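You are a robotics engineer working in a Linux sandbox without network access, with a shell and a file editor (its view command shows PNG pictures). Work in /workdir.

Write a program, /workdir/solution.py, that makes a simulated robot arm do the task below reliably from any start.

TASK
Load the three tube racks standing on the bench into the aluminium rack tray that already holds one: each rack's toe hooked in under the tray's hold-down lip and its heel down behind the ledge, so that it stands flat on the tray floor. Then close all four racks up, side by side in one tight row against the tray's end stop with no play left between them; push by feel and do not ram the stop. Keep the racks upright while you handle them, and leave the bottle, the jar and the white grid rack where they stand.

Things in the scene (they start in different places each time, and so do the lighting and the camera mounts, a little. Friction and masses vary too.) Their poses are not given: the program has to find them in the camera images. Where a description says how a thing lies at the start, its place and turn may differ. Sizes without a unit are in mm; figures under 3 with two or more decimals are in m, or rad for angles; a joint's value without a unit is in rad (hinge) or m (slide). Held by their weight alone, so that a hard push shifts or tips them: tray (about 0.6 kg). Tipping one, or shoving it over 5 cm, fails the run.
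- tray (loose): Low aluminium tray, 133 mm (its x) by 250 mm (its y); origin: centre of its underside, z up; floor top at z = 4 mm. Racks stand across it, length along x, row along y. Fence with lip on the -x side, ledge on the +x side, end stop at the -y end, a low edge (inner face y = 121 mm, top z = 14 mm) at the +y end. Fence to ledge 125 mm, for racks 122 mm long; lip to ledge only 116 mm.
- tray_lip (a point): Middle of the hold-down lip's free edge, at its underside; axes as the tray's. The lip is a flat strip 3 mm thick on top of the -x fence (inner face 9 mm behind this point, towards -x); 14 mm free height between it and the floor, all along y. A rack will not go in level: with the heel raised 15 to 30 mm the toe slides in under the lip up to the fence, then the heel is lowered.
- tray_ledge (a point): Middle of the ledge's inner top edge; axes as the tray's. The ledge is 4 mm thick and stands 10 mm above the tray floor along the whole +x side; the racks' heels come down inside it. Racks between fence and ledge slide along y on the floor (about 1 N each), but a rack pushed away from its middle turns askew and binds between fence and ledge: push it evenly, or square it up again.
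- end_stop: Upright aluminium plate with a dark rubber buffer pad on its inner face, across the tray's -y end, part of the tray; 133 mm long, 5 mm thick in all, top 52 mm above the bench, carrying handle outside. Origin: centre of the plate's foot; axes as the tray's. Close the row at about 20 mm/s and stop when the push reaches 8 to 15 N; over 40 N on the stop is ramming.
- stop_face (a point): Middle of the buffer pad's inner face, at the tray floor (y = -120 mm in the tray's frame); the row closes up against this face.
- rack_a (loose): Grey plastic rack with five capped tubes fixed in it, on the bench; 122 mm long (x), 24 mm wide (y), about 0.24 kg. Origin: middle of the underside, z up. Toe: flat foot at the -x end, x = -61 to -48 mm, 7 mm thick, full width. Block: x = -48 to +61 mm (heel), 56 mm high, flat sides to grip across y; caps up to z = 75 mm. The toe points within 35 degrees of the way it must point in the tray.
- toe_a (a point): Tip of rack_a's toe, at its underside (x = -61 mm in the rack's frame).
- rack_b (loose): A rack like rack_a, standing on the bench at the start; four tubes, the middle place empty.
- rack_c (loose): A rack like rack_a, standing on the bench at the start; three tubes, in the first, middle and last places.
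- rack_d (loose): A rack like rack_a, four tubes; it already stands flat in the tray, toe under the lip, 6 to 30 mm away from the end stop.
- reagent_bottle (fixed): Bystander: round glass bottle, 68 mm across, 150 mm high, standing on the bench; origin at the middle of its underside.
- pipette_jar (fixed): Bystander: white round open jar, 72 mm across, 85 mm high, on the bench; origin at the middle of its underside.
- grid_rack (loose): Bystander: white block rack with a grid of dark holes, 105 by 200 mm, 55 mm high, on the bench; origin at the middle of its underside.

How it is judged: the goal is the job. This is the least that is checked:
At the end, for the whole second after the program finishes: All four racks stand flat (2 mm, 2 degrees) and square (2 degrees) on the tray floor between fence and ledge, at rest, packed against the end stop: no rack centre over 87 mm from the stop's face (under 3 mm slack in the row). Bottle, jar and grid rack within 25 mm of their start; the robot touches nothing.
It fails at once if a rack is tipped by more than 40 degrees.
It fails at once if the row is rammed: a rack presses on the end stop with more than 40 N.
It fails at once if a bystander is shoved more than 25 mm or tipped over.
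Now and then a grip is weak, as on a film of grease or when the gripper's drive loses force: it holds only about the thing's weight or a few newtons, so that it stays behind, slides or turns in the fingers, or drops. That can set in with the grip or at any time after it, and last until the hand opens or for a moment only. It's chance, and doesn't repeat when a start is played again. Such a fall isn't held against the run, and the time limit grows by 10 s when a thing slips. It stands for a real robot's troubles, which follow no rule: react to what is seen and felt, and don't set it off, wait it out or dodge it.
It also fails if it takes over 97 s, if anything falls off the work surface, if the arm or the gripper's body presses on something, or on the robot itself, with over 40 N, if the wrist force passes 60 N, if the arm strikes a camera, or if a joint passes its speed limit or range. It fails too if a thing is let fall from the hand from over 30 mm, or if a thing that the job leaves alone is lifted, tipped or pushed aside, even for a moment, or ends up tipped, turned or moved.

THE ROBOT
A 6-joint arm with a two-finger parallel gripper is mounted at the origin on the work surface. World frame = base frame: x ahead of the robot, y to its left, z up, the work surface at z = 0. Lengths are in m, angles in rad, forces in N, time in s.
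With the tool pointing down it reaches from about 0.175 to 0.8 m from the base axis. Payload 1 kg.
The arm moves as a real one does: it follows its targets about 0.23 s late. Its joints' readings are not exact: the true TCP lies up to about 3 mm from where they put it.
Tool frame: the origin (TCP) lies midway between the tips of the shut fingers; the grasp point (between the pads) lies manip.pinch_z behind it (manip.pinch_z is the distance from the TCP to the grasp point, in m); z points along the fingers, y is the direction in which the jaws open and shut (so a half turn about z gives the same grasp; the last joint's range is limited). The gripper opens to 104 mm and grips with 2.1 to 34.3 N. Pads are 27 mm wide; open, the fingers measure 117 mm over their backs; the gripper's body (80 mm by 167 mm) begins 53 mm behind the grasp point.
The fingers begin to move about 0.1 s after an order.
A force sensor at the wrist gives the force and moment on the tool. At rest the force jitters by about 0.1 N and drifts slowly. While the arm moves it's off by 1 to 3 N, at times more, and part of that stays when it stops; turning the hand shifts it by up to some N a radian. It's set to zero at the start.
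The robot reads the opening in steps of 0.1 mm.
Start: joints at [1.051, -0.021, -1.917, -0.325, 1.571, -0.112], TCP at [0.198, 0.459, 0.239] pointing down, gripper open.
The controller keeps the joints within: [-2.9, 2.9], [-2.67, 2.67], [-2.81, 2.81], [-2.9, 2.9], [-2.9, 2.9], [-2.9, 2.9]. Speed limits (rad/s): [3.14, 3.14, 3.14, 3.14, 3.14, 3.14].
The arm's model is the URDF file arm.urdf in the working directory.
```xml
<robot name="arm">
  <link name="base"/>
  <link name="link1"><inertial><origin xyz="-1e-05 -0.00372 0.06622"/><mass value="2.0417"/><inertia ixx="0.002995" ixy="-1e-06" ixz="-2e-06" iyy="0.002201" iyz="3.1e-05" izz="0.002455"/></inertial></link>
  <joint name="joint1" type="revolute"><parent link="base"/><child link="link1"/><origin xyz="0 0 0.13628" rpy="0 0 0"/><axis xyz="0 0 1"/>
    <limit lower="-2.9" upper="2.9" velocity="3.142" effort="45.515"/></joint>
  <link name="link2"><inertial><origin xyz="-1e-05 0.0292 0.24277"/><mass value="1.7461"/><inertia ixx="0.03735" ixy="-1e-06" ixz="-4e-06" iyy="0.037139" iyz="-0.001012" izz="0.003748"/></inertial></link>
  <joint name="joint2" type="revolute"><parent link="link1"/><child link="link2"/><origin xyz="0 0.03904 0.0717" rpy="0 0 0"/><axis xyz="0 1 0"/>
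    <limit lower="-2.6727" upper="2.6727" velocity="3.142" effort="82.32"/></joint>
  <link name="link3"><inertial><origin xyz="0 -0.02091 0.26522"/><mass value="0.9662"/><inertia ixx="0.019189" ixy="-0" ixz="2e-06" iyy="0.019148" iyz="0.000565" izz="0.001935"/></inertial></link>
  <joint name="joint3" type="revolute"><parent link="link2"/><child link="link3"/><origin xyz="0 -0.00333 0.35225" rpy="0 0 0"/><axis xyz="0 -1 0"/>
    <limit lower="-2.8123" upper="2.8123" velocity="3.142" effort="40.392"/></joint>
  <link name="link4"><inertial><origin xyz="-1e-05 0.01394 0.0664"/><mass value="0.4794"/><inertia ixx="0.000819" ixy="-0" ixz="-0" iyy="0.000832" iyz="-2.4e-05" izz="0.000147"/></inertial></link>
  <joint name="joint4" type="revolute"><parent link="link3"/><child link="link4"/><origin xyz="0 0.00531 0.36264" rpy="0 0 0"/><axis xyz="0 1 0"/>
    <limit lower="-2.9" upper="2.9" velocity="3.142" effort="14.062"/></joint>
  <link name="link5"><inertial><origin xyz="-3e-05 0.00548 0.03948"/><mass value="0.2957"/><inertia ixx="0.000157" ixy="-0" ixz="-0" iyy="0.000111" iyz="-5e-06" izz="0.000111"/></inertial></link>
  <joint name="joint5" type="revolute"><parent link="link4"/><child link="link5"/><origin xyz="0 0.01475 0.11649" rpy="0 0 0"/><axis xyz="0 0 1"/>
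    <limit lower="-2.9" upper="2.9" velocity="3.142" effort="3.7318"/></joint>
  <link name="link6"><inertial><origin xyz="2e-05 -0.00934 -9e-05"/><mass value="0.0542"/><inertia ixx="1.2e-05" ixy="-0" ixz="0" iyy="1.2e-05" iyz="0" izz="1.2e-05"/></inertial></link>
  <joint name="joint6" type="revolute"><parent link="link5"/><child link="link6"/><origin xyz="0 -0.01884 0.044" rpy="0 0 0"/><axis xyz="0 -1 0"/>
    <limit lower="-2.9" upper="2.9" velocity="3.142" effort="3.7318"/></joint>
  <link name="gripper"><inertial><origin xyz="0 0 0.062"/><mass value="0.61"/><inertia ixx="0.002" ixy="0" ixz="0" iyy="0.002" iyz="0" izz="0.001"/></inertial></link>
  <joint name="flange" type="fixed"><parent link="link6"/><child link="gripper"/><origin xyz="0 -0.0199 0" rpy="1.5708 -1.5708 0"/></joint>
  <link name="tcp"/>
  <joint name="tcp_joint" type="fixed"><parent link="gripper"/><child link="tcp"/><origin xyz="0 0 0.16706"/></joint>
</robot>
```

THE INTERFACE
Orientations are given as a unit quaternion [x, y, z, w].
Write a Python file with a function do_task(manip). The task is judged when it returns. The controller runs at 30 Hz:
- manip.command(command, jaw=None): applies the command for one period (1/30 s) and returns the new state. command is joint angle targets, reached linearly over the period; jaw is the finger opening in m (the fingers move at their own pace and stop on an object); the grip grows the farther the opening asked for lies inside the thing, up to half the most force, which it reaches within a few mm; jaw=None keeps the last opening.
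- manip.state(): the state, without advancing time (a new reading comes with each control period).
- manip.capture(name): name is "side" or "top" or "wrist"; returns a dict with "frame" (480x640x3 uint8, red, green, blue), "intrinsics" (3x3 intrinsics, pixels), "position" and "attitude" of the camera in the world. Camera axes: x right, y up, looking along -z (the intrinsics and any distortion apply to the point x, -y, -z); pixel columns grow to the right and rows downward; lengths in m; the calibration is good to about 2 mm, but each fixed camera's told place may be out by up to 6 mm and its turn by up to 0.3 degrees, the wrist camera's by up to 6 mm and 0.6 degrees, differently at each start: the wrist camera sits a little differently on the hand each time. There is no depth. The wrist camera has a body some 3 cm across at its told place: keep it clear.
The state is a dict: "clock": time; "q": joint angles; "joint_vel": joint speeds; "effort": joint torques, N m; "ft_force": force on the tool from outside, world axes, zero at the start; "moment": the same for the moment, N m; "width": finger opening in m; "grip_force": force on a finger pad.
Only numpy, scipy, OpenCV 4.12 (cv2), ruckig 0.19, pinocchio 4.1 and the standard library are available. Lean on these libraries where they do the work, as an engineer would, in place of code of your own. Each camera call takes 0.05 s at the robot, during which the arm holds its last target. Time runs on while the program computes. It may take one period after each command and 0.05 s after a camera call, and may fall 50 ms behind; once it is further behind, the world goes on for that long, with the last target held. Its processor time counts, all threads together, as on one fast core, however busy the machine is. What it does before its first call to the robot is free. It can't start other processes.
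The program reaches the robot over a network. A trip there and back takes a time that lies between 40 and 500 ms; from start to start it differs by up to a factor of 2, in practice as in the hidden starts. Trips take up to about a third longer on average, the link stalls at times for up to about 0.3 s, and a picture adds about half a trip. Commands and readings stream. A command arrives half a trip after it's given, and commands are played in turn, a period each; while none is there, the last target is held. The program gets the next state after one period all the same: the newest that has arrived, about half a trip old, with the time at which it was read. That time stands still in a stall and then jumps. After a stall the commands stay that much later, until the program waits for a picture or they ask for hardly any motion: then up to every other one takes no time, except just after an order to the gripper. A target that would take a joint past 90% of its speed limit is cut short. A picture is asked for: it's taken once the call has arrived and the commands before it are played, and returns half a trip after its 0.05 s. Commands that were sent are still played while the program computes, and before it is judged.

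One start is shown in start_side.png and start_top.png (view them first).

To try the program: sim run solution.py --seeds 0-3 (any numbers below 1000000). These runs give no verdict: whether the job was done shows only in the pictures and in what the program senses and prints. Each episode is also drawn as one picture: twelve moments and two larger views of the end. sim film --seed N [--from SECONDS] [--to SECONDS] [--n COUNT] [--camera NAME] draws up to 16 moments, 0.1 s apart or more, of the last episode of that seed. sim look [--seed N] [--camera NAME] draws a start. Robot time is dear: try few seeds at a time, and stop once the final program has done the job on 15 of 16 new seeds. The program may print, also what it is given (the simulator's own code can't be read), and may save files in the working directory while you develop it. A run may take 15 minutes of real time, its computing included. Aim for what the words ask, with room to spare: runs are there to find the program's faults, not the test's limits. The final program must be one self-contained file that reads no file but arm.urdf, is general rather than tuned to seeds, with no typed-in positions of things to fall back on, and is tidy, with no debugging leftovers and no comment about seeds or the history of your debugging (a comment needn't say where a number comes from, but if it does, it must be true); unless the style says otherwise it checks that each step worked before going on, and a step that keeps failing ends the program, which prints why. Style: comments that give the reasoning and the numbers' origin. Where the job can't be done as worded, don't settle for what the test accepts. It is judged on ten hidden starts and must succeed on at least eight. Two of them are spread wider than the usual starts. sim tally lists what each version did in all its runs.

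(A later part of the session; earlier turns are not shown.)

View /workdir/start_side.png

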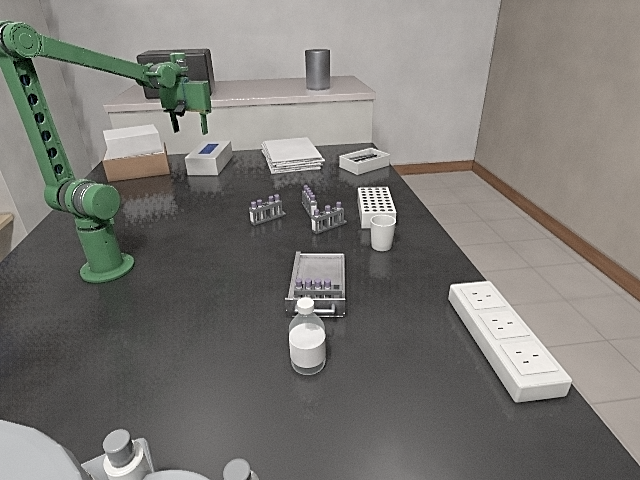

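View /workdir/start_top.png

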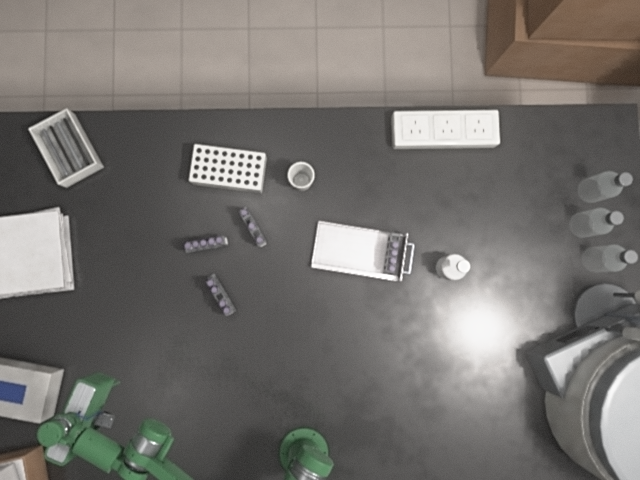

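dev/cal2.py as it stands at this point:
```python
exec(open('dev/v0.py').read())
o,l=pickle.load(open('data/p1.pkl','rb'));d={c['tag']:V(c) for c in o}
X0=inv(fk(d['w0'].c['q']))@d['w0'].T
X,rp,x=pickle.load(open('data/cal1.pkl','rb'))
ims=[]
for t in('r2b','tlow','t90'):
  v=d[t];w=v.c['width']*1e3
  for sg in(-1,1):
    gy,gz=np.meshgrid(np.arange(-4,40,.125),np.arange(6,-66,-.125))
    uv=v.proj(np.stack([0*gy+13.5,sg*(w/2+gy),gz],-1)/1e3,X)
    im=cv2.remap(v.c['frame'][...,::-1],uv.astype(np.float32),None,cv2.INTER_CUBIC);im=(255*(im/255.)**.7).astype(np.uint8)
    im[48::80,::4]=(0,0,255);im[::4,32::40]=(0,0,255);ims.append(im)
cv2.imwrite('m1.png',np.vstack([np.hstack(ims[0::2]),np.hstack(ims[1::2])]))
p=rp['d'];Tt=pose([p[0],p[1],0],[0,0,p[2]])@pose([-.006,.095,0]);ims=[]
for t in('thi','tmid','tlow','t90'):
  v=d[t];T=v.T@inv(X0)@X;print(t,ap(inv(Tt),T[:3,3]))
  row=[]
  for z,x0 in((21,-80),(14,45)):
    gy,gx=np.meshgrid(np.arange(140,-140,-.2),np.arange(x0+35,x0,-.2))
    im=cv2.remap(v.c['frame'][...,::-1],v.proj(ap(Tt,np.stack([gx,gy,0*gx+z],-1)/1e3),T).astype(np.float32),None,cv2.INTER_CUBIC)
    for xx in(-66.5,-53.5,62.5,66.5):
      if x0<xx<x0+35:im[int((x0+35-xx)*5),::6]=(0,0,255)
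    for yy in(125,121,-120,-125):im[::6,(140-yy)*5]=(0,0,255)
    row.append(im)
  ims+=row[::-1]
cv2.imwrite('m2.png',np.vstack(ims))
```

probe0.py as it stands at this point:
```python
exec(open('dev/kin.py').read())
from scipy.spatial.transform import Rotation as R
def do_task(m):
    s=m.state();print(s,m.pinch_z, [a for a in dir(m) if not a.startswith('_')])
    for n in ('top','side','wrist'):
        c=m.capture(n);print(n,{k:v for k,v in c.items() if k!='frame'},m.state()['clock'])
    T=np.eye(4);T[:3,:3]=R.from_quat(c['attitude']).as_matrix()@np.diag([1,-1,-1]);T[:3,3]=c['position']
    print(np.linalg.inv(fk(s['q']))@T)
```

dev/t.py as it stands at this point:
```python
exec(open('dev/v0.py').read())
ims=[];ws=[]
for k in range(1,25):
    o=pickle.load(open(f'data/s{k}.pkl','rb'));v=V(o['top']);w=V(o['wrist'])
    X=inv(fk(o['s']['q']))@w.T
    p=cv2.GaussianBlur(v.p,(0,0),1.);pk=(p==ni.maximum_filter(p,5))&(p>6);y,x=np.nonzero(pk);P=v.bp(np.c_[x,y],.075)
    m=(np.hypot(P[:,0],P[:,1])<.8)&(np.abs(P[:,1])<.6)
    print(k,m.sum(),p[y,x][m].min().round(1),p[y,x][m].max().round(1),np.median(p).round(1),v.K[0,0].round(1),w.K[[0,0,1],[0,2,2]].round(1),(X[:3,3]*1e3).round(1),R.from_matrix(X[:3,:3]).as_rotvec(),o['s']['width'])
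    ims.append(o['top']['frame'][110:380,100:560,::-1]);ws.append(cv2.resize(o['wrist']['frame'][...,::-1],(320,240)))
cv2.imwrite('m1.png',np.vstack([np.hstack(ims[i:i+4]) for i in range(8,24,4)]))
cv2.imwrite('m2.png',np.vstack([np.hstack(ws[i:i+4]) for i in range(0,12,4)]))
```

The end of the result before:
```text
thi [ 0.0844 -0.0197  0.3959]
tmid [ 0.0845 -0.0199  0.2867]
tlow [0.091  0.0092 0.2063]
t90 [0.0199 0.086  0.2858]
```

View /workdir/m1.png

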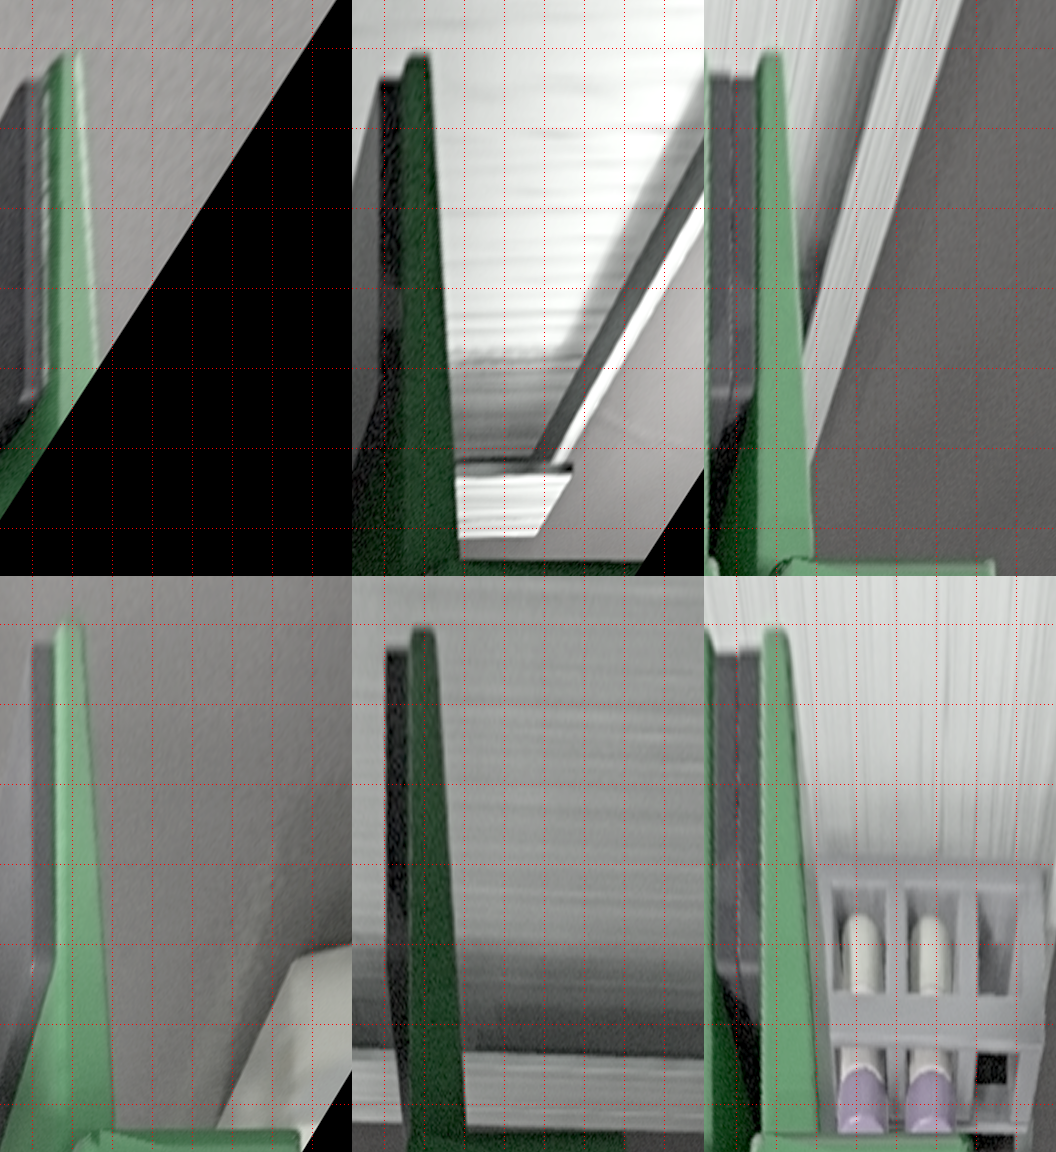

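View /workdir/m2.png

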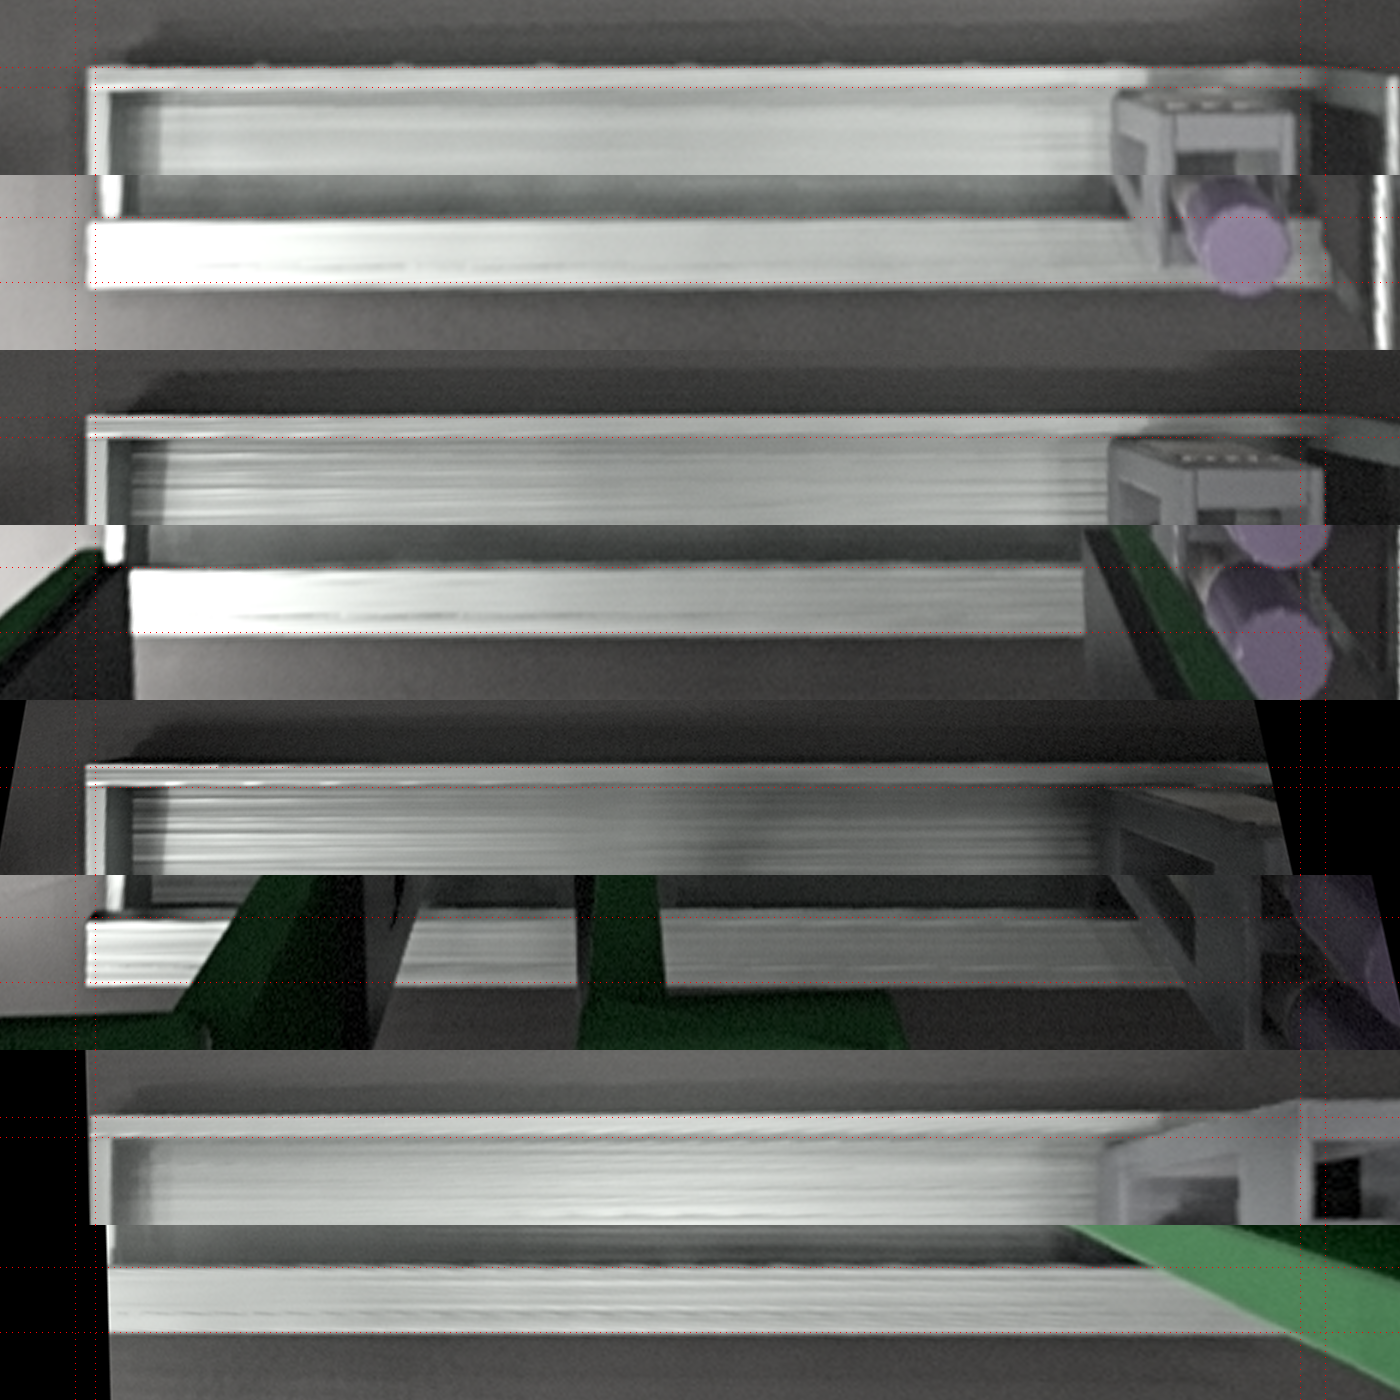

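```bash
cd /workdir; cat > dev/t.py <<'E'
exec(open('dev/v0.py').read())
from scipy import signal
o,l=pickle.load(open('data/p1.pkl','rb'))
C=np.array([c for c,s in l]);Q=np.array([s['q'] for c,s in l]);t=np.array([s['clock'] for c,s in l]);Fo=np.array([s['ft_force'] for c,s in l]);W=np.array([s['width'] for c,s in l])
br=np.r_[0,np.nonzero(np.diff(t)>.12)[0]+1,len(t)];print(br)
for a,b in zip(br[:-1],br[1:]):
  if b-a<40:continue
  tt=t[a:b]-np.min(t[a:b]-np.arange(b-a)/30*1)-0;tt=t[a:b]-np.median(t[a:b]-np.arange(b-a)/30)
  for j in range(6):
    if np.ptp(C[a:b,j])<.2:continue
    g=np.arange(-.3,tt[-1]+.2,.002);u=np.interp(g,np.arange(b-a)/30,C[a:b,j])-C[a,j]
    def r(x):
      y=u
      for tau in x[1:]:k=np.exp(-.002/tau);y=signal.lfilter([1-k],[1,-k],y)
      return np.interp(tt-x[0],g,y)+C[a,j]-Q[a:b,j]
    s=least_squares(r,[.1,.12,.03],bounds=([-.1,.002,.002],[.5,.5,.5]));print(a,j,s.x,s.fun.std().round(4))
i=np.nonzero(abs(np.diff(W))>1e-4)[0];print(np.c_[t[i],W[i]][:24].T)
print(Fo[:,2].std(),np.convolve(Fo[:,2],np.ones(6)/6,'valid').min(),np.convolve(Fo[:,2],np.ones(6)/6,'valid').max())
E
python3 dev/t.py
```

```text
[  0  44  77 154 205 340 426 459 492 571 607 684]
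0 0 [0.1223 0.0884 0.0884] 0.0014
0 5 [0.1173 0.0906 0.0906] 0.0008
77 5 [0.1264 0.0878 0.0878] 0.0012
154 0 [0.1283 0.0846 0.0846] 0.001
154 2 [0.1047 0.0979 0.0978] 0.0003
154 5 [0.1101 0.0959 0.0959] 0.0009
205 5 [0.1163 0.0924 0.0924] 0.0025
340 0 [0.2224 0.009  0.0769] 0.0009
340 2 [0.1631 0.1434 0.002 ] 0.0006
340 3 [0.0983 0.1031 0.1032] 0.0004
340 5 [0.1139 0.0934 0.0934] 0.0023
492 3 [0.1606 0.144  0.0034] 0.0002
492 5 [0.1199 0.0919 0.0919] 0.0013
607 5 [0.143  0.1172 0.0458] 0.0007
[[17.475  17.5083 17.5333 17.575  17.6    17.6417 17.6667 17.7    17.7417 17.775  17.8083 17.8417 17.875  17.9083 17.9417 17.9667 18.9167 18.95   18.975
  19.0167 19.05   19.075  19.1167 19.15  ]
 [ 0.1037  0.1016  0.0976  0.0881  0.0817  0.0703  0.0634  0.0539  0.042   0.0334  0.0286  0.0263  0.0252  0.0246  0.0243  0.0242  0.024   0.022   0.0178
   0.0088  0.0043  0.0025  0.0011  0.0006]]
0.5202661242391702 -1.3380355563979451 1.2815403092445894
```

```bash
cd /workdir; cat > dev/a_head.py <<'E'
"""Load three tube racks into the rack tray and close the row up against the end stop.

The top camera gives a rough map; the wrist camera, calibrated on the spot, measures each rack
and the tray just before they are touched. A rack is carried low, hooked in toe first by feel and
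checked from above. The row is then closed with two spread fingertips, which keeps it square.

A pose is (x, y, z, yaw, pitch) in m and rad; positive pitch raises the +x end (a rack's heel).
The hand's pose is that of its TCP: at zero yaw and pitch it points down with the jaws across y
and the camera on the +x side, so a hand holding a rack has the rack's yaw and pitch.
"""
import itertools
from collections import deque, namedtuple

import cv2
import numpy as np
import pinocchio as pin
import ruckig
from scipy import ndimage
from scipy.interpolate import CubicSpline
from scipy.optimize import least_squares
from scipy.spatial.transform import Rotation

cv2.setNumThreads(1)  # the time of all threads counts, so more of them gain nothing
MM, DEG = 1e-3, np.pi / 180

# Rack and tray, from the task description.
RACK_END, RACK_SIDE, BLOCK_FRONT = 61 * MM, 12 * MM, -48 * MM
TOE_TOP, BLOCK_TOP, CAP_TOP = 7 * MM, 56 * MM, 75 * MM
TRAY_SIDE, TRAY_END, FLOOR, RIM_TOP = 66.5 * MM, 125 * MM, 4 * MM, 14 * MM
FENCE, LIP_EDGE, LIP_TOP, STOP_FACE = -62.5 * MM, -53.5 * MM, 21 * MM, -120 * MM
# The caps, measured by fitting them in seven wrist pictures. Places are counted from the toe.
CAP_PITCH, CAP_RADIUS, CAP_MIDDLE = 21.6 * MM, 7.75 * MM, 6 * MM
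TUBES = {"a": (0, 1, 2, 3, 4), "d": (0, 1, 2, 3), "b": (0, 1, 3, 4), "c": (0, 2, 4)}
# A finger, measured in wrist pictures: 6 mm thick at the tip, 10 mm at the root, 64 mm long.
FINGER_HALF, FINGER_TIP, FINGER_TAPER, FINGER_LENGTH = 13.5 * MM, 5.7 * MM, 0.065, 64 * MM


class Failure(Exception):
    """A step that cannot be completed; the message says why."""


# ------------------------------------------------------------------------------------ geometry

def pose(x=0.0, y=0.0, z=0.0, yaw=0.0, pitch=0.0):
    return np.array([x, y, z, yaw, pitch], float)


def frame(p):
    """The 4x4 transform of a pose."""
    cy, sy, cp, sp = np.cos(p[3]), np.sin(p[3]), np.cos(p[4]), np.sin(p[4])
    return np.array([[cy * cp, -sy, -cy * sp, p[0]], [sy * cp, cy, -sy * sp, p[1]],
                     [sp, 0, cp, p[2]], [0, 0, 0, 1]])


def rigid(position, rotation):
    matrix = np.eye(4)
    matrix[:3, :3], matrix[:3, 3] = rotation.as_matrix(), position
    return matrix


FLIP = np.diag([1.0, -1.0, -1.0, 1.0])  # half turn about x: z up <-> z along the fingers or the lens
inv = np.linalg.inv


def apply(matrix, points):
    return np.asarray(points) @ matrix[:3, :3].T + matrix[:3, 3]


def wrap(angle):
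    return (angle + np.pi) % (2 * np.pi) - np.pi


def compose(a, b):
    """Pose b, given in a's frame, in the world. Exact if a is level or b has no yaw."""
    return np.r_[apply(frame(a), b[:3]), a[3:] + b[3:]]


def relative(a, b):
    """World pose b in a's frame; the inverse of compose."""
    return np.r_[apply(inv(frame(a)), b[:3]), wrap(b[3] - a[3]), b[4] - a[4]]


def spread(poses, points):
    """Plan view of 2D points carried by each of many level poses: shape (..., points, 2)."""
    c, s = np.cos(poses[..., 3:4]), np.sin(poses[..., 3:4])
    return np.stack([poses[..., 0:1] + c * points[:, 0] - s * points[:, 1],
                     poses[..., 1:2] + s * points[:, 0] + c * points[:, 1]], -1)


def box(xs, ys, zs):
    return np.array(list(itertools.product(xs, ys, zs)))


def outline(x0, x1, y0, y1, step=10 * MM):
    """Points round a rectangle."""
    xs, ys = (np.linspace(a, b, int(abs(b - a) / step) + 2) for a, b in ((x0, x1), (y0, y1)))
    return np.array([(x, y) for x in xs for y in ys if x in (x0, x1) or y in (y0, y1)])


def turned_round(rack):
    """The pose with toe and heel swapped and the caps in the same places."""
    return compose(rack, pose(x=2 * CAP_MIDDLE, yaw=np.pi))


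RACK_BLOCK = box((BLOCK_FRONT, RACK_END), (-RACK_SIDE, RACK_SIDE), (0, CAP_TOP))
TRAY_PLATE = box((-TRAY_SIDE, TRAY_SIDE), (-TRAY_END, TRAY_END), (0, LIP_TOP))


# -------------------------------------------------------------------------------------- vision

def sample(image, pixels):
    return ndimage.map_coordinates(image, [pixels[..., 1], pixels[..., 0]], order=1, mode="nearest")


class View:
    """One picture. Everything but the caps (purple) and the robot (green) is nearly grey."""

    def __init__(self, shot):
        rgb = shot["frame"].astype(np.float32)
        purple = (rgb[..., 0] + rgb[..., 2]) / 2 - rgb[..., 1]
        self.purple, self.grey = purple, rgb.mean(2)
        self.green = -purple
        self.intrinsics = np.asarray(shot["intrinsics"])
        self.camera = rigid(shot["position"], Rotation.from_quat(shot["attitude"])) @ FLIP
        self.hidden = np.zeros(purple.shape, np.uint8)  # pixels where something is in the way
        self.tool = None                                # for wrist pictures, the tool's transform

    def project(self, points, to_camera=None):
        seen = apply(inv(self.camera) if to_camera is None else to_camera, points) @ self.intrinsics.T
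        return seen[..., :2] / seen[..., 2:]

    def on_plane(self, pixels, z):
        rays = np.c_[pixels, np.ones(len(pixels))] @ inv(self.intrinsics).T @ self.camera[:3, :3].T
        return self.camera[:3, 3] + rays * (z - self.camera[2, 3]) / rays[:, 2:]

    def silhouette(self, corners, margin):
        """Mask of a convex body, grown by a margin in pixels."""
        mask = np.zeros_like(self.hidden)
        hull = cv2.convexHull(np.clip(self.project(corners), -5000, 5000).round().astype(np.int32))
        cv2.fillConvexPoly(mask, hull, 1)
        return cv2.polylines(mask, [hull], True, 1, 2 * margin)

    def shows(self, pixels, hidden=True):
        height, width = self.grey.shape
        inside = np.all((pixels > 5) & (pixels < (width - 6, height - 6)), -1)
        return inside & (sample(self.hidden, pixels) == 0) if hidden else inside


# Points on an object's edges, the edge's direction there, and the side on which the channel is higher.
Edges = namedtuple("Edges", "channel points along bright")


def line_edges(channel, lines):
    """Edges from (start, end, bright side, number of points) in m."""
    rows = [(point, np.subtract(b, a) / np.linalg.norm(np.subtract(b, a)), side)
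            for a, b, side, count in lines for point in np.linspace(a, b, count)]
    return Edges(channel, *np.array(rows).transpose(1, 0, 2))


def cap_x(place):
    return CAP_MIDDLE + (np.asarray(place) - 2) * CAP_PITCH


def cap_edges(name):
    angle = np.tile(np.linspace(0, 2 * np.pi, 24, endpoint=False), len(TUBES[name]))
    out = np.c_[np.cos(angle), np.sin(angle), 0 * angle]
    centres = np.repeat([(x, 0, CAP_TOP) for x in cap_x(TUBES[name])], 24, 0)
    return Edges("purple", centres + CAP_RADIUS * out, np.cross((0, 0, 1), out), -out)


def finger_edges(width):
    """The fingers' outer edges and tips on the camera's side, in the tool frame."""
    lines = []
    for side in (-1, 1):
        back = [(FINGER_HALF, side * (width / 2 + FINGER_TIP + FINGER_TAPER * h), -h) for h in (4 * MM, 50 * MM)]
        tip = [(FINGER_HALF, side * (width / 2 + y), -0.6 * MM) for y in (4.3 * MM, 4.7 * MM)]
        lines += [(*back, (0, -side, 0), 16), (*tip, (0, 0, -1), 6)]
    return line_edges("green", lines)


CAP_EDGES = {name: cap_edges(name) for name in TUBES}
# The tray's top faces are brighter than the bench outside them and the shadow under the lip.
TRAY_EDGES = line_edges("grey", [
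    ((TRAY_SIDE, -0.11, RIM_TOP), (TRAY_SIDE, 0.12, RIM_TOP), (-1, 0, 0), 45),
    ((-TRAY_SIDE, -0.11, LIP_TOP), (-TRAY_SIDE, 0.12, LIP_TOP), (1, 0, 0), 35),
    ((LIP_EDGE, -0.11, LIP_TOP), (LIP_EDGE, 0.11, LIP_TOP), (-1, 0, 0), 25),
    ((-0.045, TRAY_END, RIM_TOP), (0.06, TRAY_END, RIM_TOP), (0, -1, 0), 25)])


def find_edges(view, edges, to_camera, reach):
    """Look up to `reach` pixels across each edge point for the steepest step of the right sign.

    Returns the pixels found, the normals there, which points are in view and which were found.
    """
    pixels = view.project(edges.points, to_camera)
    along = view.project(edges.points + 0.1 * MM * edges.along, to_camera) - pixels
    along /= np.linalg.norm(along, axis=1, keepdims=True)
    normal = along[:, ::-1] * (-1, 1)
    bright = view.project(edges.points + 0.1 * MM * edges.bright, to_camera) - pixels
    normal *= np.sign(np.sum(bright * normal, 1, keepdims=True))
    offsets = np.arange(-reach - 2, reach + 2.1, 0.5)
    across = pixels[:, None] + offsets[:, None] * normal[:, None]
    image = getattr(view, edges.channel)
    profile = np.mean([sample(image, across + k * along[:, None]) for k in (-1, 0, 1)], 0)
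    slope = 2 * ndimage.gaussian_filter1d(profile, 1.6, axis=1, order=1, mode="nearest")
    peak = np.argmax(slope[:, 4:-4], 1) + 4
    before, top, after = (slope[np.arange(len(peak)), peak + k] for k in (-1, 0, 1))
    shift = offsets[peak] + 0.25 * (before - after) / np.minimum(before - 2 * top + after, -1e-6)
    visible = view.shows(pixels, hidden=edges.channel != "green")
    least = 4.0 if edges.channel == "grey" else 1.2  # levels per pixel, well above the noise
    found = visible & (top > least) & (top >= before) & (top >= after)
    return pixels + shift[:, None] * normal, normal, visible, found


def fit_edges(terms, start, sigma, reaches):
    """Fit parameters so that model edges lie on image edges, searching ever more closely.

    Each term is (view, edges, function from the parameters to the object-to-camera transform).
    `sigma` is how far each parameter may be from `start`; zero fixes it. Returns the parameters
    and the share of the points in view that have an edge within a pixel.
    """
    sigma = np.asarray(sigma, float)
    free = sigma > 0

    def parameters(u):
        values = np.array(start, float)
        values[free] += u * sigma[free]
        return values

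    def misses(u):
        values = parameters(u)
        return np.concatenate([
            np.sum((view.project(edges.points[found], place(values)) - pixels[found]) * normal[found], 1)
            for (view, edges, place), (pixels, normal, _, found) in zip(terms, measured)])

    def residuals(u, scale):
        miss = misses(u) / scale  # Cauchy loss on the edges only; the prior stays quadratic
        return np.r_[np.sign(miss) * np.sqrt(np.log1p(miss ** 2)), u]

    u = np.zeros(free.sum())
    for reach in reaches:
        measured = [find_edges(view, edges, place(parameters(u)), reach) for view, edges, place in terms]
        u = least_squares(residuals, u, args=(reach / 4,), method="lm", xtol=1e-3, ftol=1e-4).x
    in_view = sum(visible.sum() for _, _, visible, _ in measured)
    return parameters(u), np.sum(np.abs(misses(u)) < 1) / max(in_view, 12)


def fit_pose(view, edges, start, sigma, reaches):
    to_camera = inv(view.camera)
    return fit_edges([(view, edges, lambda p: to_camera @ frame(p))], start, sigma, reaches)


class CapMap:
    """A plan view of how purple things are at the height of the caps, for finding racks."""
    CELL = 1.5 * MM

    def __init__(self, view, centre, radius, base=0.0):
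        self.base, self.corner = base, np.asarray(centre[:2]) - radius
        size = int(2 * radius / self.CELL)
        square = np.float32([(0, 0), (size, 0), (size, size), (0, size)])
        seen = view.project(np.c_[self.corner + square * self.CELL, np.full(4, base + CAP_TOP)])
        plan = cv2.warpPerspective(np.maximum(view.purple, 0),
                                   cv2.getPerspectiveTransform(np.float32(seen), square), (size, size))
        disc = cv2.getStructuringElement(cv2.MORPH_ELLIPSE, (9, 9)).astype(np.float32)
        self.map = cv2.filter2D(plan, -1, disc / disc.sum())
        self.level = max(self.map.max(), 8.0)  # in a picture without caps, noise must not count

    def erase(self, rack, name):
        for centre in apply(frame(rack), [(x, 0, CAP_TOP) for x in cap_x(TUBES[name])]):
            cell = ((centre[:2] - self.corner) / self.CELL).round().astype(int)
            cv2.circle(self.map, tuple(map(int, cell)), round(13 * MM / self.CELL), 0, -1)

    def find(self, name):
        """Best pose for the rack's pattern of caps (up to a half turn), and a score up to 1."""
        peaks = np.argwhere((self.map == cv2.dilate(self.map, np.ones((7, 7)))) & (self.map > 0.2 * self.level))
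        if not len(peaks):
            return None, 0.0
        peaks = peaks[np.argsort(-self.map[tuple(peaks.T)])[:40], ::-1] * self.CELL + self.corner
        # Try every peak as every cap of the rack, at every turn.
        peak, x, yaw = (a.ravel() for a in np.meshgrid(
            np.arange(len(peaks)), cap_x(TUBES[name]), np.arange(0, np.pi, 1.5 * DEG)))
        racks = np.c_[peaks[peak] - x[:, None] * np.c_[np.cos(yaw), np.sin(yaw)], 0 * x + self.base, yaw, 0 * x]
        places = np.arange(-1, max(TUBES[name]) + 2)
        cells = (spread(racks, np.c_[cap_x(places), 0 * places]) - self.corner) / self.CELL
        value, filled = sample(self.map, cells) / self.level, np.isin(places, TUBES[name])
        score = 0.7 * value[:, filled].mean(1) + 0.3 * value[:, filled].min(1) - 0.6 * value[:, ~filled].max(1)
        return racks[score.argmax()], score.max()


def toe_evidence(view, rack):
    """Look at the rack's +x end: above 1 if it shows the heel's white label, below -1 if a toe."""
    place = frame(rack)

    def grey(points):
        return sample(view.grey, view.project(apply(place, points)))

    heights = np.linspace(22, 36, 5) * MM
    label = np.median(grey(box([RACK_END], np.linspace(-5, 5, 5) * MM, heights)))
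    border = max(np.median(grey(box([RACK_END], [side * 10.7 * MM], heights))) for side in (-1, 1))
    # A toe would show as steps in brightness across its tip and its two sides.
    tip, steps = 2 * CAP_MIDDLE + RACK_END, []
    for points, across in ((box([tip], np.linspace(-9, 9, 9) * MM, [TOE_TOP]), (1, 0, 0)),
                           (box(tip - np.linspace(2, 8, 5) * MM, [-RACK_SIDE], [TOE_TOP]), (0, 1, 0)),
                           (box(tip - np.linspace(2, 8, 5) * MM, [RACK_SIDE], [TOE_TOP]), (0, 1, 0))):
        profile = np.log([np.median(grey(points + d * MM * np.array(across))) + 10 for d in np.arange(-2, 2.1, 0.5)])
        steps.append(np.abs(profile[3:] - profile[:-3]).max())
    return np.log((label + 10) / (border + 10)), steps


def search_tray(view, guesses):
    """Of many tray poses, the one whose edges show the most contrast."""
    edges, best = TRAY_EDGES, np.zeros(len(guesses))
    points, bright = edges.points[::2], edges.bright[::2]
    span = 1.3 * view.camera[2, 3] / view.intrinsics[0, 0]  # 1.3 pixels, on the bench
    grey = cv2.GaussianBlur(view.grey, (0, 0), 0.8)
    sides = []
    for sign in (1, -1):
        plan = spread(guesses, (points + sign * span * bright)[:, :2])
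        pixels = view.project(np.dstack([plan, guesses[:, 2:3] + points[:, 2]]))
        sides.append(sample(grey, pixels))
    best = np.sum(np.clip(sides[0] - sides[1], -10, 50) * view.shows(pixels), 1)
    return guesses[best.argmax()]


def tray_round(view, rack_d):
    """The tray's rough pose from the rack in it, whose four caps do not tell toe from heel."""
    middle = cap_x(TUBES["d"]).mean()
    racks = rack_d, compose(rack_d, pose(x=2 * middle, yaw=np.pi))
    # The rack stands 6 to 30 mm from the stop and has 3 mm of play along its length.
    offsets = box(np.arange(-3, 3.1, 1.5) * MM, np.arange(72, 109, 2) * MM, [-FLOOR])
    tray = search_tray(view, np.array([
        np.r_[point, rack[3] + turn, 0] for rack in racks for turn in np.arange(-3, 3.1, 0.75) * DEG
        for point in apply(frame(rack + pose(yaw=turn)), offsets)]))
    tray[3] = wrap(tray[3])
    return tray, min(racks, key=lambda rack: abs(wrap(rack[3] - tray[3])))


def remount(told, change):
    """The wrist camera's place on the hand, after a small shift and turn."""
    return told @ rigid(change[:3], Rotation.from_rotvec(change[3:6]))


MOUNT_SIGMA = [4 * MM] * 3 + [0.4 * DEG] * 3  # the mount may be out by 6 mm and 0.6 degrees


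def mount_from_fingers(view, told, width):
    """A first correction of the wrist camera's mount, from where it sees the green fingers."""
    edges = finger_edges(width)
    green = cv2.GaussianBlur(view.green, (0, 0), 1.0) > 8
    tips, tip_pixels = edges.points[[18, 40]], []
    for column, row in view.project(tips, inv(told)).astype(int):
        # The mount's error moves a tip by at most 30 pixels; the tip is the topmost green thing.
        rows, columns = np.nonzero(green[row - 40:row + 40, max(column - 40, 0):column + 40])
        if not len(rows):
            raise Failure("the wrist camera does not show the fingertips")
        tip_pixels.append((columns[rows < rows.min() + 3].mean() + max(column - 40, 0), rows.min() + row - 39))
    shift = least_squares(lambda s: np.ravel(
        view.project(tips, inv(remount(told, np.r_[s, 0, 0, 0]))) - tip_pixels), np.zeros(3)).x
    return fit_edges([(view, edges, lambda c: inv(remount(told, c)))], np.r_[shift, 0, 0, 0], MOUNT_SIGMA, (6, 3, 2))


def survey(view):
    """Rough poses of the four racks and the tray from the top picture."""
    caps, racks = CapMap(view, (0.35, 0.0), 0.7), {}
    for name in TUBES:  # fullest pattern first, since the sparser ones are parts of it
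        racks[name], score = caps.find(name)
        if racks[name] is None:
            raise Failure(f"the top camera does not show rack {name}")
        caps.erase(racks[name], name)
        racks[name+'s']=score
    tray, racks["d"] = tray_round(view, racks["d"] + pose(z=FLOOR))
    return racks, tray


def other_things(view, racks, tray):
    """Outlines on the bench of everything else that the top picture shows with sharp edges.

    Glare and shadows are soft and drop out. Seen from above, a thing's silhouette covers its foot.
    """
    edge = cv2.Canny(cv2.GaussianBlur(view.grey, (0, 0), 0.8).astype(np.uint8), 50, 110)
    handle = box((-TRAY_SIDE, TRAY_SIDE), (-TRAY_END - 25 * MM, -TRAY_END), (0, 52 * MM))
    both_ends = box((-RACK_END, RACK_END + 2 * CAP_MIDDLE), (-RACK_SIDE, RACK_SIDE), (0, CAP_TOP))
    for place, body in [(tray, TRAY_PLATE), (tray, handle)] + [(rack, both_ends) for rack in racks.values()]:
        edge[view.silhouette(apply(frame(place), body), 3) > 0] = 0
    contours, _ = cv2.findContours(cv2.morphologyEx(edge, cv2.MORPH_CLOSE, np.ones((3, 3))),
                                   cv2.RETR_LIST, cv2.CHAIN_APPROX_SIMPLE)
    hulls = [np.float32(view.on_plane(cv2.convexHull(c)[:, 0], 0.0)[:, :2]) for c in contours]
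    # Smaller ones are specks; larger ones are the bench's rim and the floor beyond it.
    return [hull for hull in hulls if 25 * MM < np.ptp(hull, axis=0).max() < 0.4]
E
cat > dev/t.py <<'E'
exec(open('dev/a_head.py').read())
import pickle,time
ns={};exec(open('dev/kin.py').read(),ns);fk=ns['fk']
ims=[];ch=[]
for k in range(1,25):
    o=pickle.load(open(f'data/s{k}.pkl','rb'));v=View(o['top']);w=View(o['wrist'])
    t=time.process_time();r,tray=survey(v);sc=[r.pop(n+'s') for n in TUBES];H=other_things(v,r,tray);t1=time.process_time()
    told=inv(fk(o['s']['q']))@w.camera;c,q=mount_from_fingers(w,told,o['s']['width']);ch.append(c)
    print(k,np.round(sc,2),tray[[0,1,3]].round(2),(c[:3]*1e3).round(1),(c[3:]/DEG).round(2),round(q,2),round(t1-t,2),round(time.process_time()-t1,2))
    im=o['top']['frame'][...,::-1].copy()
    def poly(P,c):cv2.polylines(im,[cv2.convexHull(v.project(P).round().astype(np.int32))],True,c)
    for h in H:poly(np.c_[h,0*h[:,0]],(0,0,255))
    for n in r:poly(apply(frame(r[n]),RACK_BLOCK),dict(a=(0,255,0),b=(255,0,0),c=(0,255,255),d=(255,0,255))[n])
    poly(apply(frame(tray),TRAY_PLATE),(255,128,0));ims.append(im[110:380,100:560])
print(np.mean(ch,0)*1e3,np.std(ch,0)*1e3)
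cv2.imwrite('m1.png',np.vstack([np.hstack(ims[i:i+4]) for i in range(0,24,4)]))
E
python3 dev/t.py
```

View /workdir/m1.png

```text
1 [0.93 0.85 0.86 0.74] [ 0.6  -0.18  0.22] [ 3.8 -2.6  0.6] [-0.19  0.05  0.21] 1.0 0.33 0.03
2 [0.92 0.9  0.84 0.84] [ 0.45 -0.23 -0.21] [-0.9 -4.  -1.9] [-0.21 -0.17 -0.35] 1.0 0.26 0.02
3 [0.84 0.76 0.83 0.76] [ 0.57 -0.07  0.04] [-0.8 -0.1  2.8] [-0.09  0.17  0.07] 1.0 0.25 0.03
4 [0.84 0.86 0.8  0.75] [ 0.53 -0.06 -0.22] [-0.1  2.3 -3.7] [-0.13 -0.01  0.37] 1.0 0.2 0.03
5 [0.94 0.91 0.89 0.88] [ 0.6  -0.24 -0.1 ] [-1.9  4.5 -1.2] [-0.3   0.02 -0.33] 1.0 0.2 0.03
6 [0.86 0.84 0.83 0.86] [ 0.6  -0.22 -0.07] [-2.1 -1.2  4.5] [-0.08  0.05  0.21] 1.0 0.24 0.03
7 [0.87 0.86 0.91 0.83] [ 0.6  -0.22 -0.13] [ 2.2 -0.1  1.9] [-0.02 -0.27  0.31] 1.0 0.2 0.02
8 [0.93 0.95 0.9  0.89] [ 0.56 -0.11  0.13] [ 2.  -1.9  1. ] [-0.2  -0.18 -0.43] 1.0 0.18 0.02
9 [0.89 0.81 0.85 0.84] [ 0.63 -0.15  0.14] [-2.5 -1.2  1.7] [-0.55 -0.08 -0.06] 1.0 0.19 0.03
10 [0.84 0.76 0.65 0.8 ] [ 0.58 -0.18 -0.18] [ 3.2 -3.1 -3.2] [-0.35  0.14  0.17] 1.0 0.17 0.03
11 [0.87 0.95 0.87 0.81] [ 0.46 -0.2  -0.24] [-0.8 -4.2 -2.8] [-0.24 -0.48 -0.15] 1.0 0.19 0.03
12 [0.82 0.94 0.84 0.8 ] [ 0.46 -0.18 -0.16] [-0.1  0.8  4.5] [-0.21  0.12 -0.13] 1.0 0.21 0.03
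13 [0.81 0.83 0.37 0.82] [ 0.62 -0.1  -0.12] [-2.9 -1.5  2.6] [-0.48 -0.2  -0.23] 1.0 0.2 0.03
14 [0.83 0.89 0.81 0.79] [ 0.6  -0.23  0.18] [-2.  -3.2  0.7] [-0.39  0.13 -0.01] 1.0 0.21 0.03
15 [0.85 0.85 0.87 0.79] [ 0.64 -0.02 -0.22] [4.9 0.6 4.5] [ 0.14  0.11 -0.02] 1.0 0.23 0.02
16 [0.89 0.91 0.85 0.85] [ 0.55 -0.26 -0.07] [ 1.4 -4.1  2.8] [-0.24 -0.26 -0.13] 1.0 0.19 0.03
17 [0.7  0.95 0.9  0.79] [ 0.52 -0.22 -0.07] [1.1 2.5 4.7] [-0.15 -0.23 -0.44] 1.0 0.19 0.02
18 [0.75 0.84 0.71 0.63] [ 0.47 -0.09 -0.2 ] [-1.1 -4.3  3.3] [-0.14 -0.07 -0.22] 1.0 0.19 0.03
19 [0.87 0.88 0.82 0.78] [ 0.53 -0.23 -0.21] [ 2.9 -2.5  0.2] [-0.56 -0.14 -0.49] 1.0 0.21 0.03
20 [0.84 0.73 0.83 0.79] [ 0.5  -0.2   0.01] [-0.8  0.1  2.5] [0.02 0.16 0.12] 1.0 0.21 0.03
21 [0.92 0.89 0.91 0.85] [ 0.51 -0.05 -0.21] [0.5 1.2 2.5] [-0.31 -0.34  0.  ] 1.0 0.21 0.03
22 [0.89 0.79 0.77 0.81] [ 0.57 -0.12  0.08] [-0.3 -2.3 -1.9] [-0.48 -0.2   0.25] 1.0 0.21 0.03
23 [0.85 0.84 0.77 0.77] [ 0.52 -0.24 -0.2 ] [-0.6 -2.3  4.8] [-0.06 -0.19 -0.29] 1.0 0.23 0.03
24 [0.82 0.75 0.8  0.75] [ 0.56 -0.2   0.01] [ 4.3  4.8 -0.7] [-0.27  0.06  0.21] 1.0 0.22 0.03
[ 0.3895 -0.9128  1.2495 -4.0182 -1.3059 -0.9658] [2.1901 2.5705 2.599  3.0522 3.0661 4.3672]
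```

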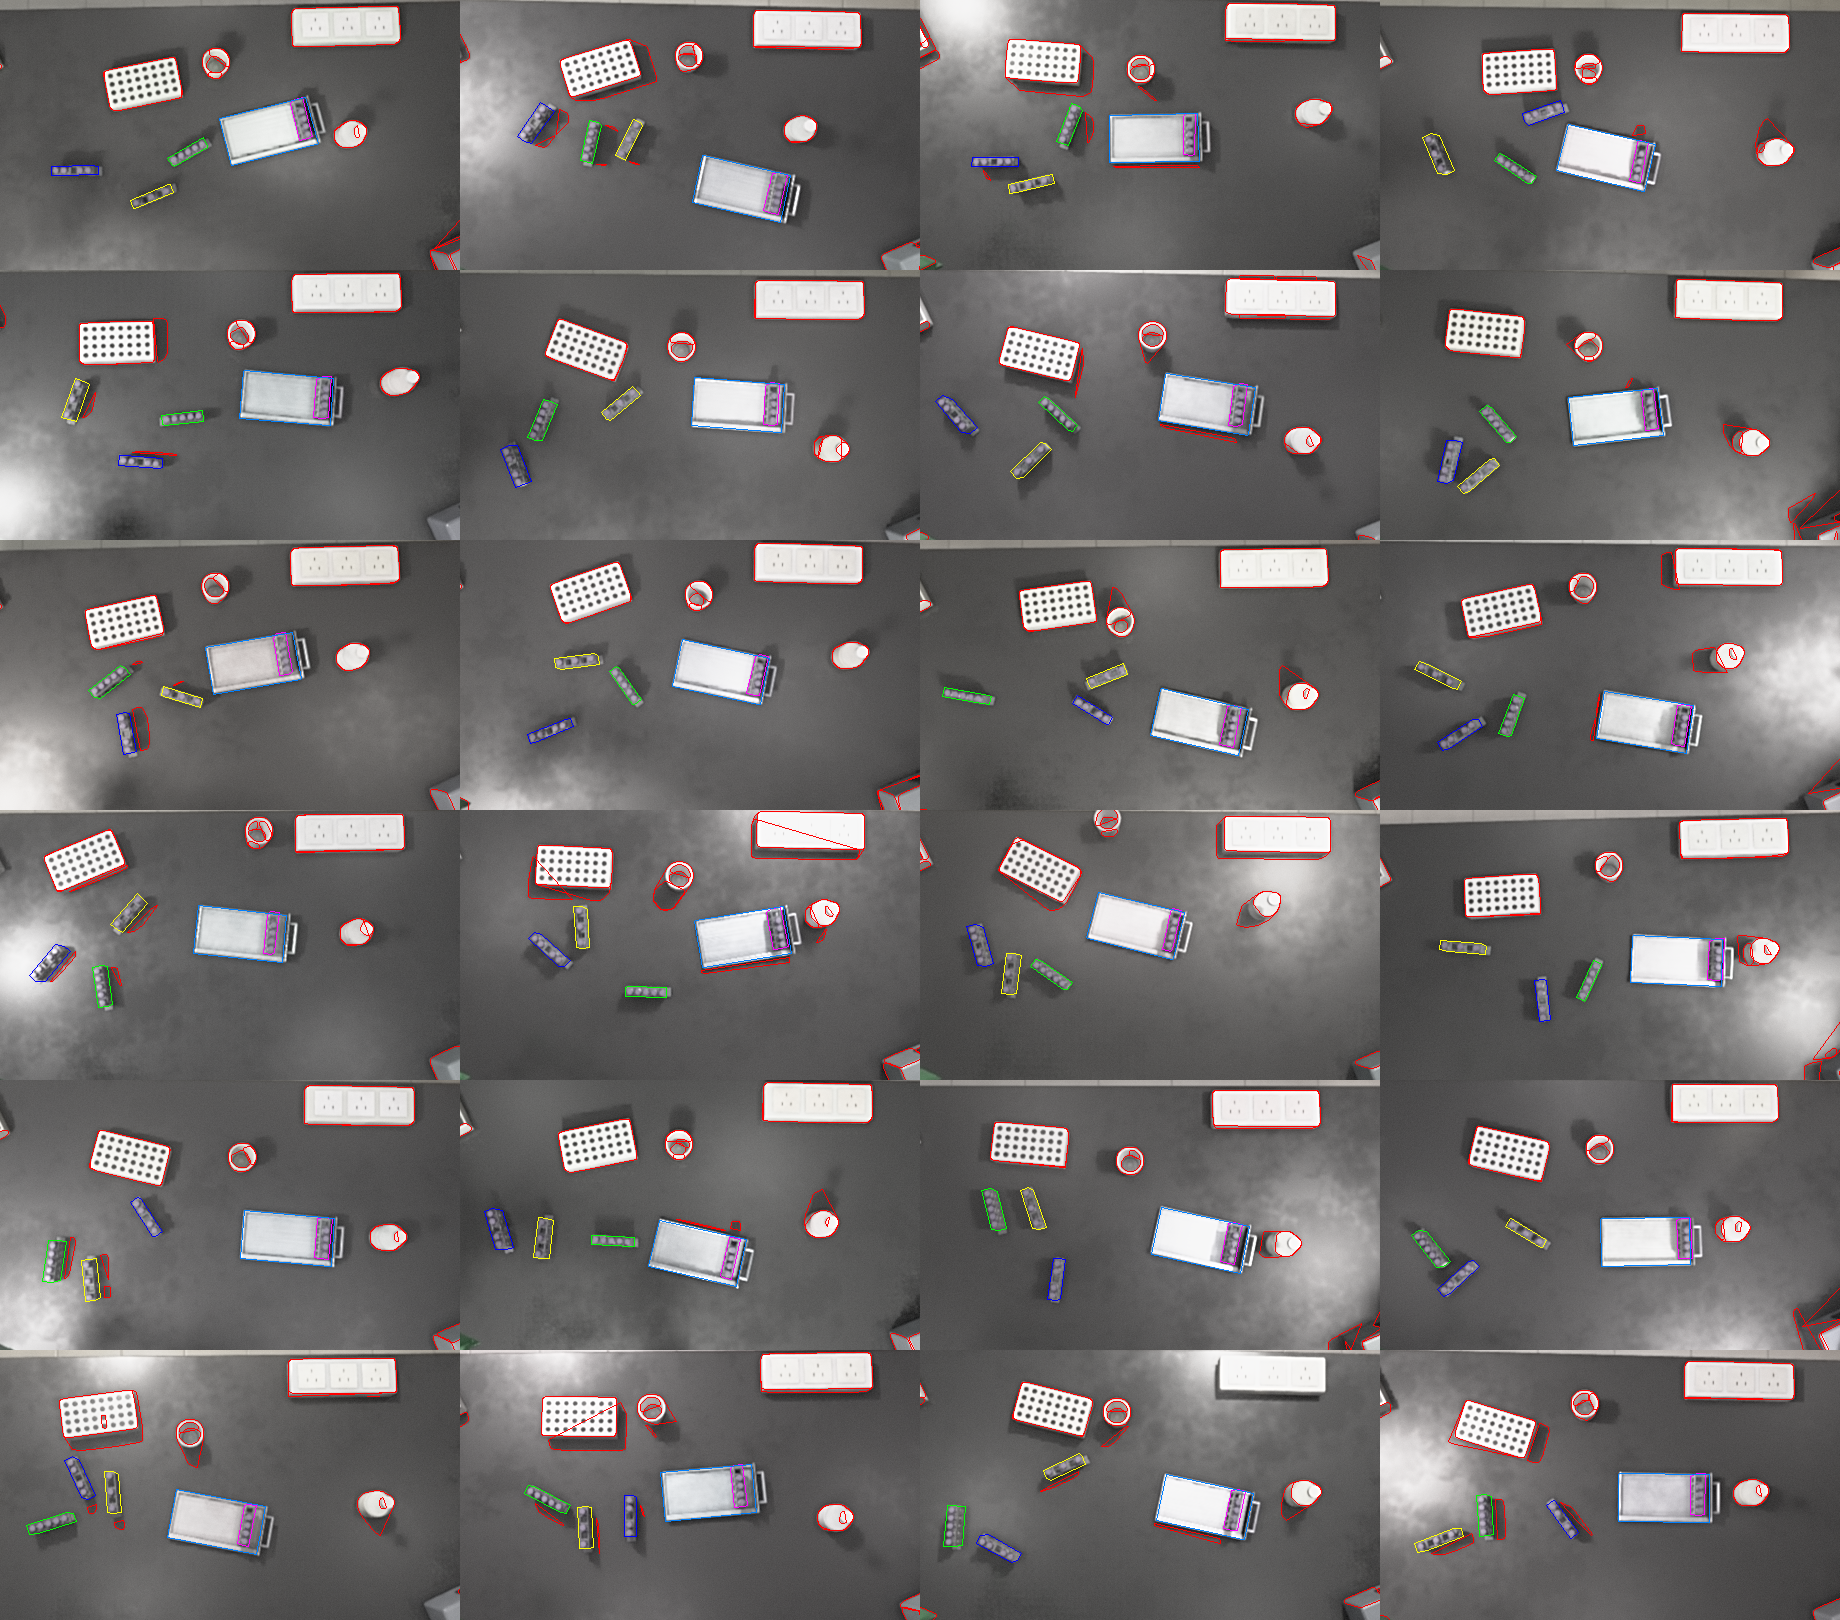

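```bash
cd /workdir; cat > dev/t.py <<'E'
exec(open('dev/a_head.py').read())
import pickle,time
ns={};exec(open('dev/kin.py').read(),ns);fk=ns['fk']
o,l=pickle.load(open('data/p1.pkl','rb'));d={c['tag']:c for c in o}
told=inv(fk(d['w0']['q']))@View(d['w0']).camera
X,rp,x=pickle.load(open('data/cal1.pkl','rb'))
for FINGER_TIP in(5.5e-3,5.7e-3,5.9e-3):
 for FINGER_TAPER in(.055,.06,.065,.07):
  out=[]
  for t in('r2b','r1','tlow','t90'):
    v=View(d[t]);c,q=fit_edges([(v,finger_edges(d[t]['width']),lambda c:inv(remount(told,c)))],np.r_[.004,-.0024,0,0,0,0],MOUNT_SIGMA,(6,3,2));out.append(np.r_[c[:3]*1e3,c[3:]/DEG])
  c,q=fit_edges([(View(d[t]),finger_edges(d[t]['width']),lambda c:inv(remount(told,c))) for t in('r2b','r1','tlow','t90')],np.r_[.004,-.0024,0,0,0,0],MOUNT_SIGMA,(6,3,2))
  e=[]
  for t in('r2b','r1','tlow','t90'):
    v=View(d[t]);E=finger_edges(d[t]['width']);T=inv(remount(told,c));p,n,vi,f=find_edges(v,E,T,2);e+=list(np.sum((v.project(E.points,T)-p)*n,1)[f])
  print(FINGER_TIP,FINGER_TAPER,out[0].round(2),out[2].round(2),np.r_[c[:3]*1e3,c[3:]/DEG].round(2),np.std(e).round(3))
E
python3 dev/t.py
```

```text
0.0055 0.055 [ 3.06 -0.8   0.87  0.44  0.22  0.08] [2.67 0.15 3.67 0.74 0.25 0.23] [ 1.74 -1.2   0.68  0.35  0.62 -0.12] 0.575
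0.0055 0.06 [ 3.38 -1.46  0.95  0.2   0.12  0.1 ] [ 3.09 -0.71  3.    0.46  0.14  0.22] [ 2.54 -1.4   0.64  0.26  0.38 -0.03] 0.6
0.0055 0.065 [ 3.73 -2.12  1.03 -0.04  0.01  0.11] [ 3.57 -1.73  2.42  0.12  0.    0.23] [ 3.16 -1.99  0.78  0.04  0.17  0.  ] 0.61
0.0055 0.07 [ 4.1  -2.74  1.12 -0.27 -0.11  0.13] [ 4.06 -2.83  1.88 -0.25 -0.14  0.22] [ 3.67 -2.97  1.1  -0.32  0.    0.03] 0.506
0.0057 0.055 [ 3.18 -0.9   0.28  0.42  0.2   0.09] [ 2.9  -0.17  1.79  0.71  0.25  0.2 ] [ 2.46 -0.76 -0.02  0.5   0.44 -0.  ] 0.566
0.0057 0.06 [ 3.48 -1.54  0.34  0.19  0.11  0.1 ] [ 3.32 -1.09  1.1   0.41  0.15  0.21] [ 3.02 -1.34  0.09  0.3   0.24  0.02] 0.561
0.0057 0.065 [ 3.8  -2.19  0.42 -0.04  0.01  0.11] [ 3.81 -2.19  0.54  0.04  0.01  0.2 ] [ 3.49 -2.27  0.37 -0.04  0.1   0.05] 0.445
0.0057 0.07 [ 4.17 -2.82  0.51 -0.27 -0.11  0.12] [ 4.28 -3.32 -0.03 -0.33 -0.12  0.19] [ 4.04 -3.26  0.77 -0.42 -0.07  0.11] 0.424
0.0059 0.055 [ 3.26 -0.97 -0.32  0.42  0.2   0.08] [ 3.08 -0.55 -0.07  0.65  0.27  0.17] [ 2.88 -0.74 -0.53  0.53  0.34  0.06] 0.531
0.0059 0.06 [ 3.59 -1.63 -0.23  0.18  0.1   0.09] [ 3.5  -1.49 -0.75  0.34  0.16  0.17] [ 3.38 -1.62 -0.24  0.2   0.18  0.1 ] 0.416
0.0059 0.065 [ 3.88 -2.28 -0.16 -0.04  0.01  0.1 ] [ 4.   -2.62 -1.27 -0.03  0.02  0.17] [ 3.86 -2.56  0.13 -0.14  0.03  0.14] 0.423
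0.0059 0.07 [ 4.22 -2.94 -0.06 -0.28 -0.1   0.12] [ 4.48 -3.79 -1.78 -0.41 -0.11  0.16] [ 4.44 -3.41  0.45 -0.45 -0.16  0.16] 0.537
```

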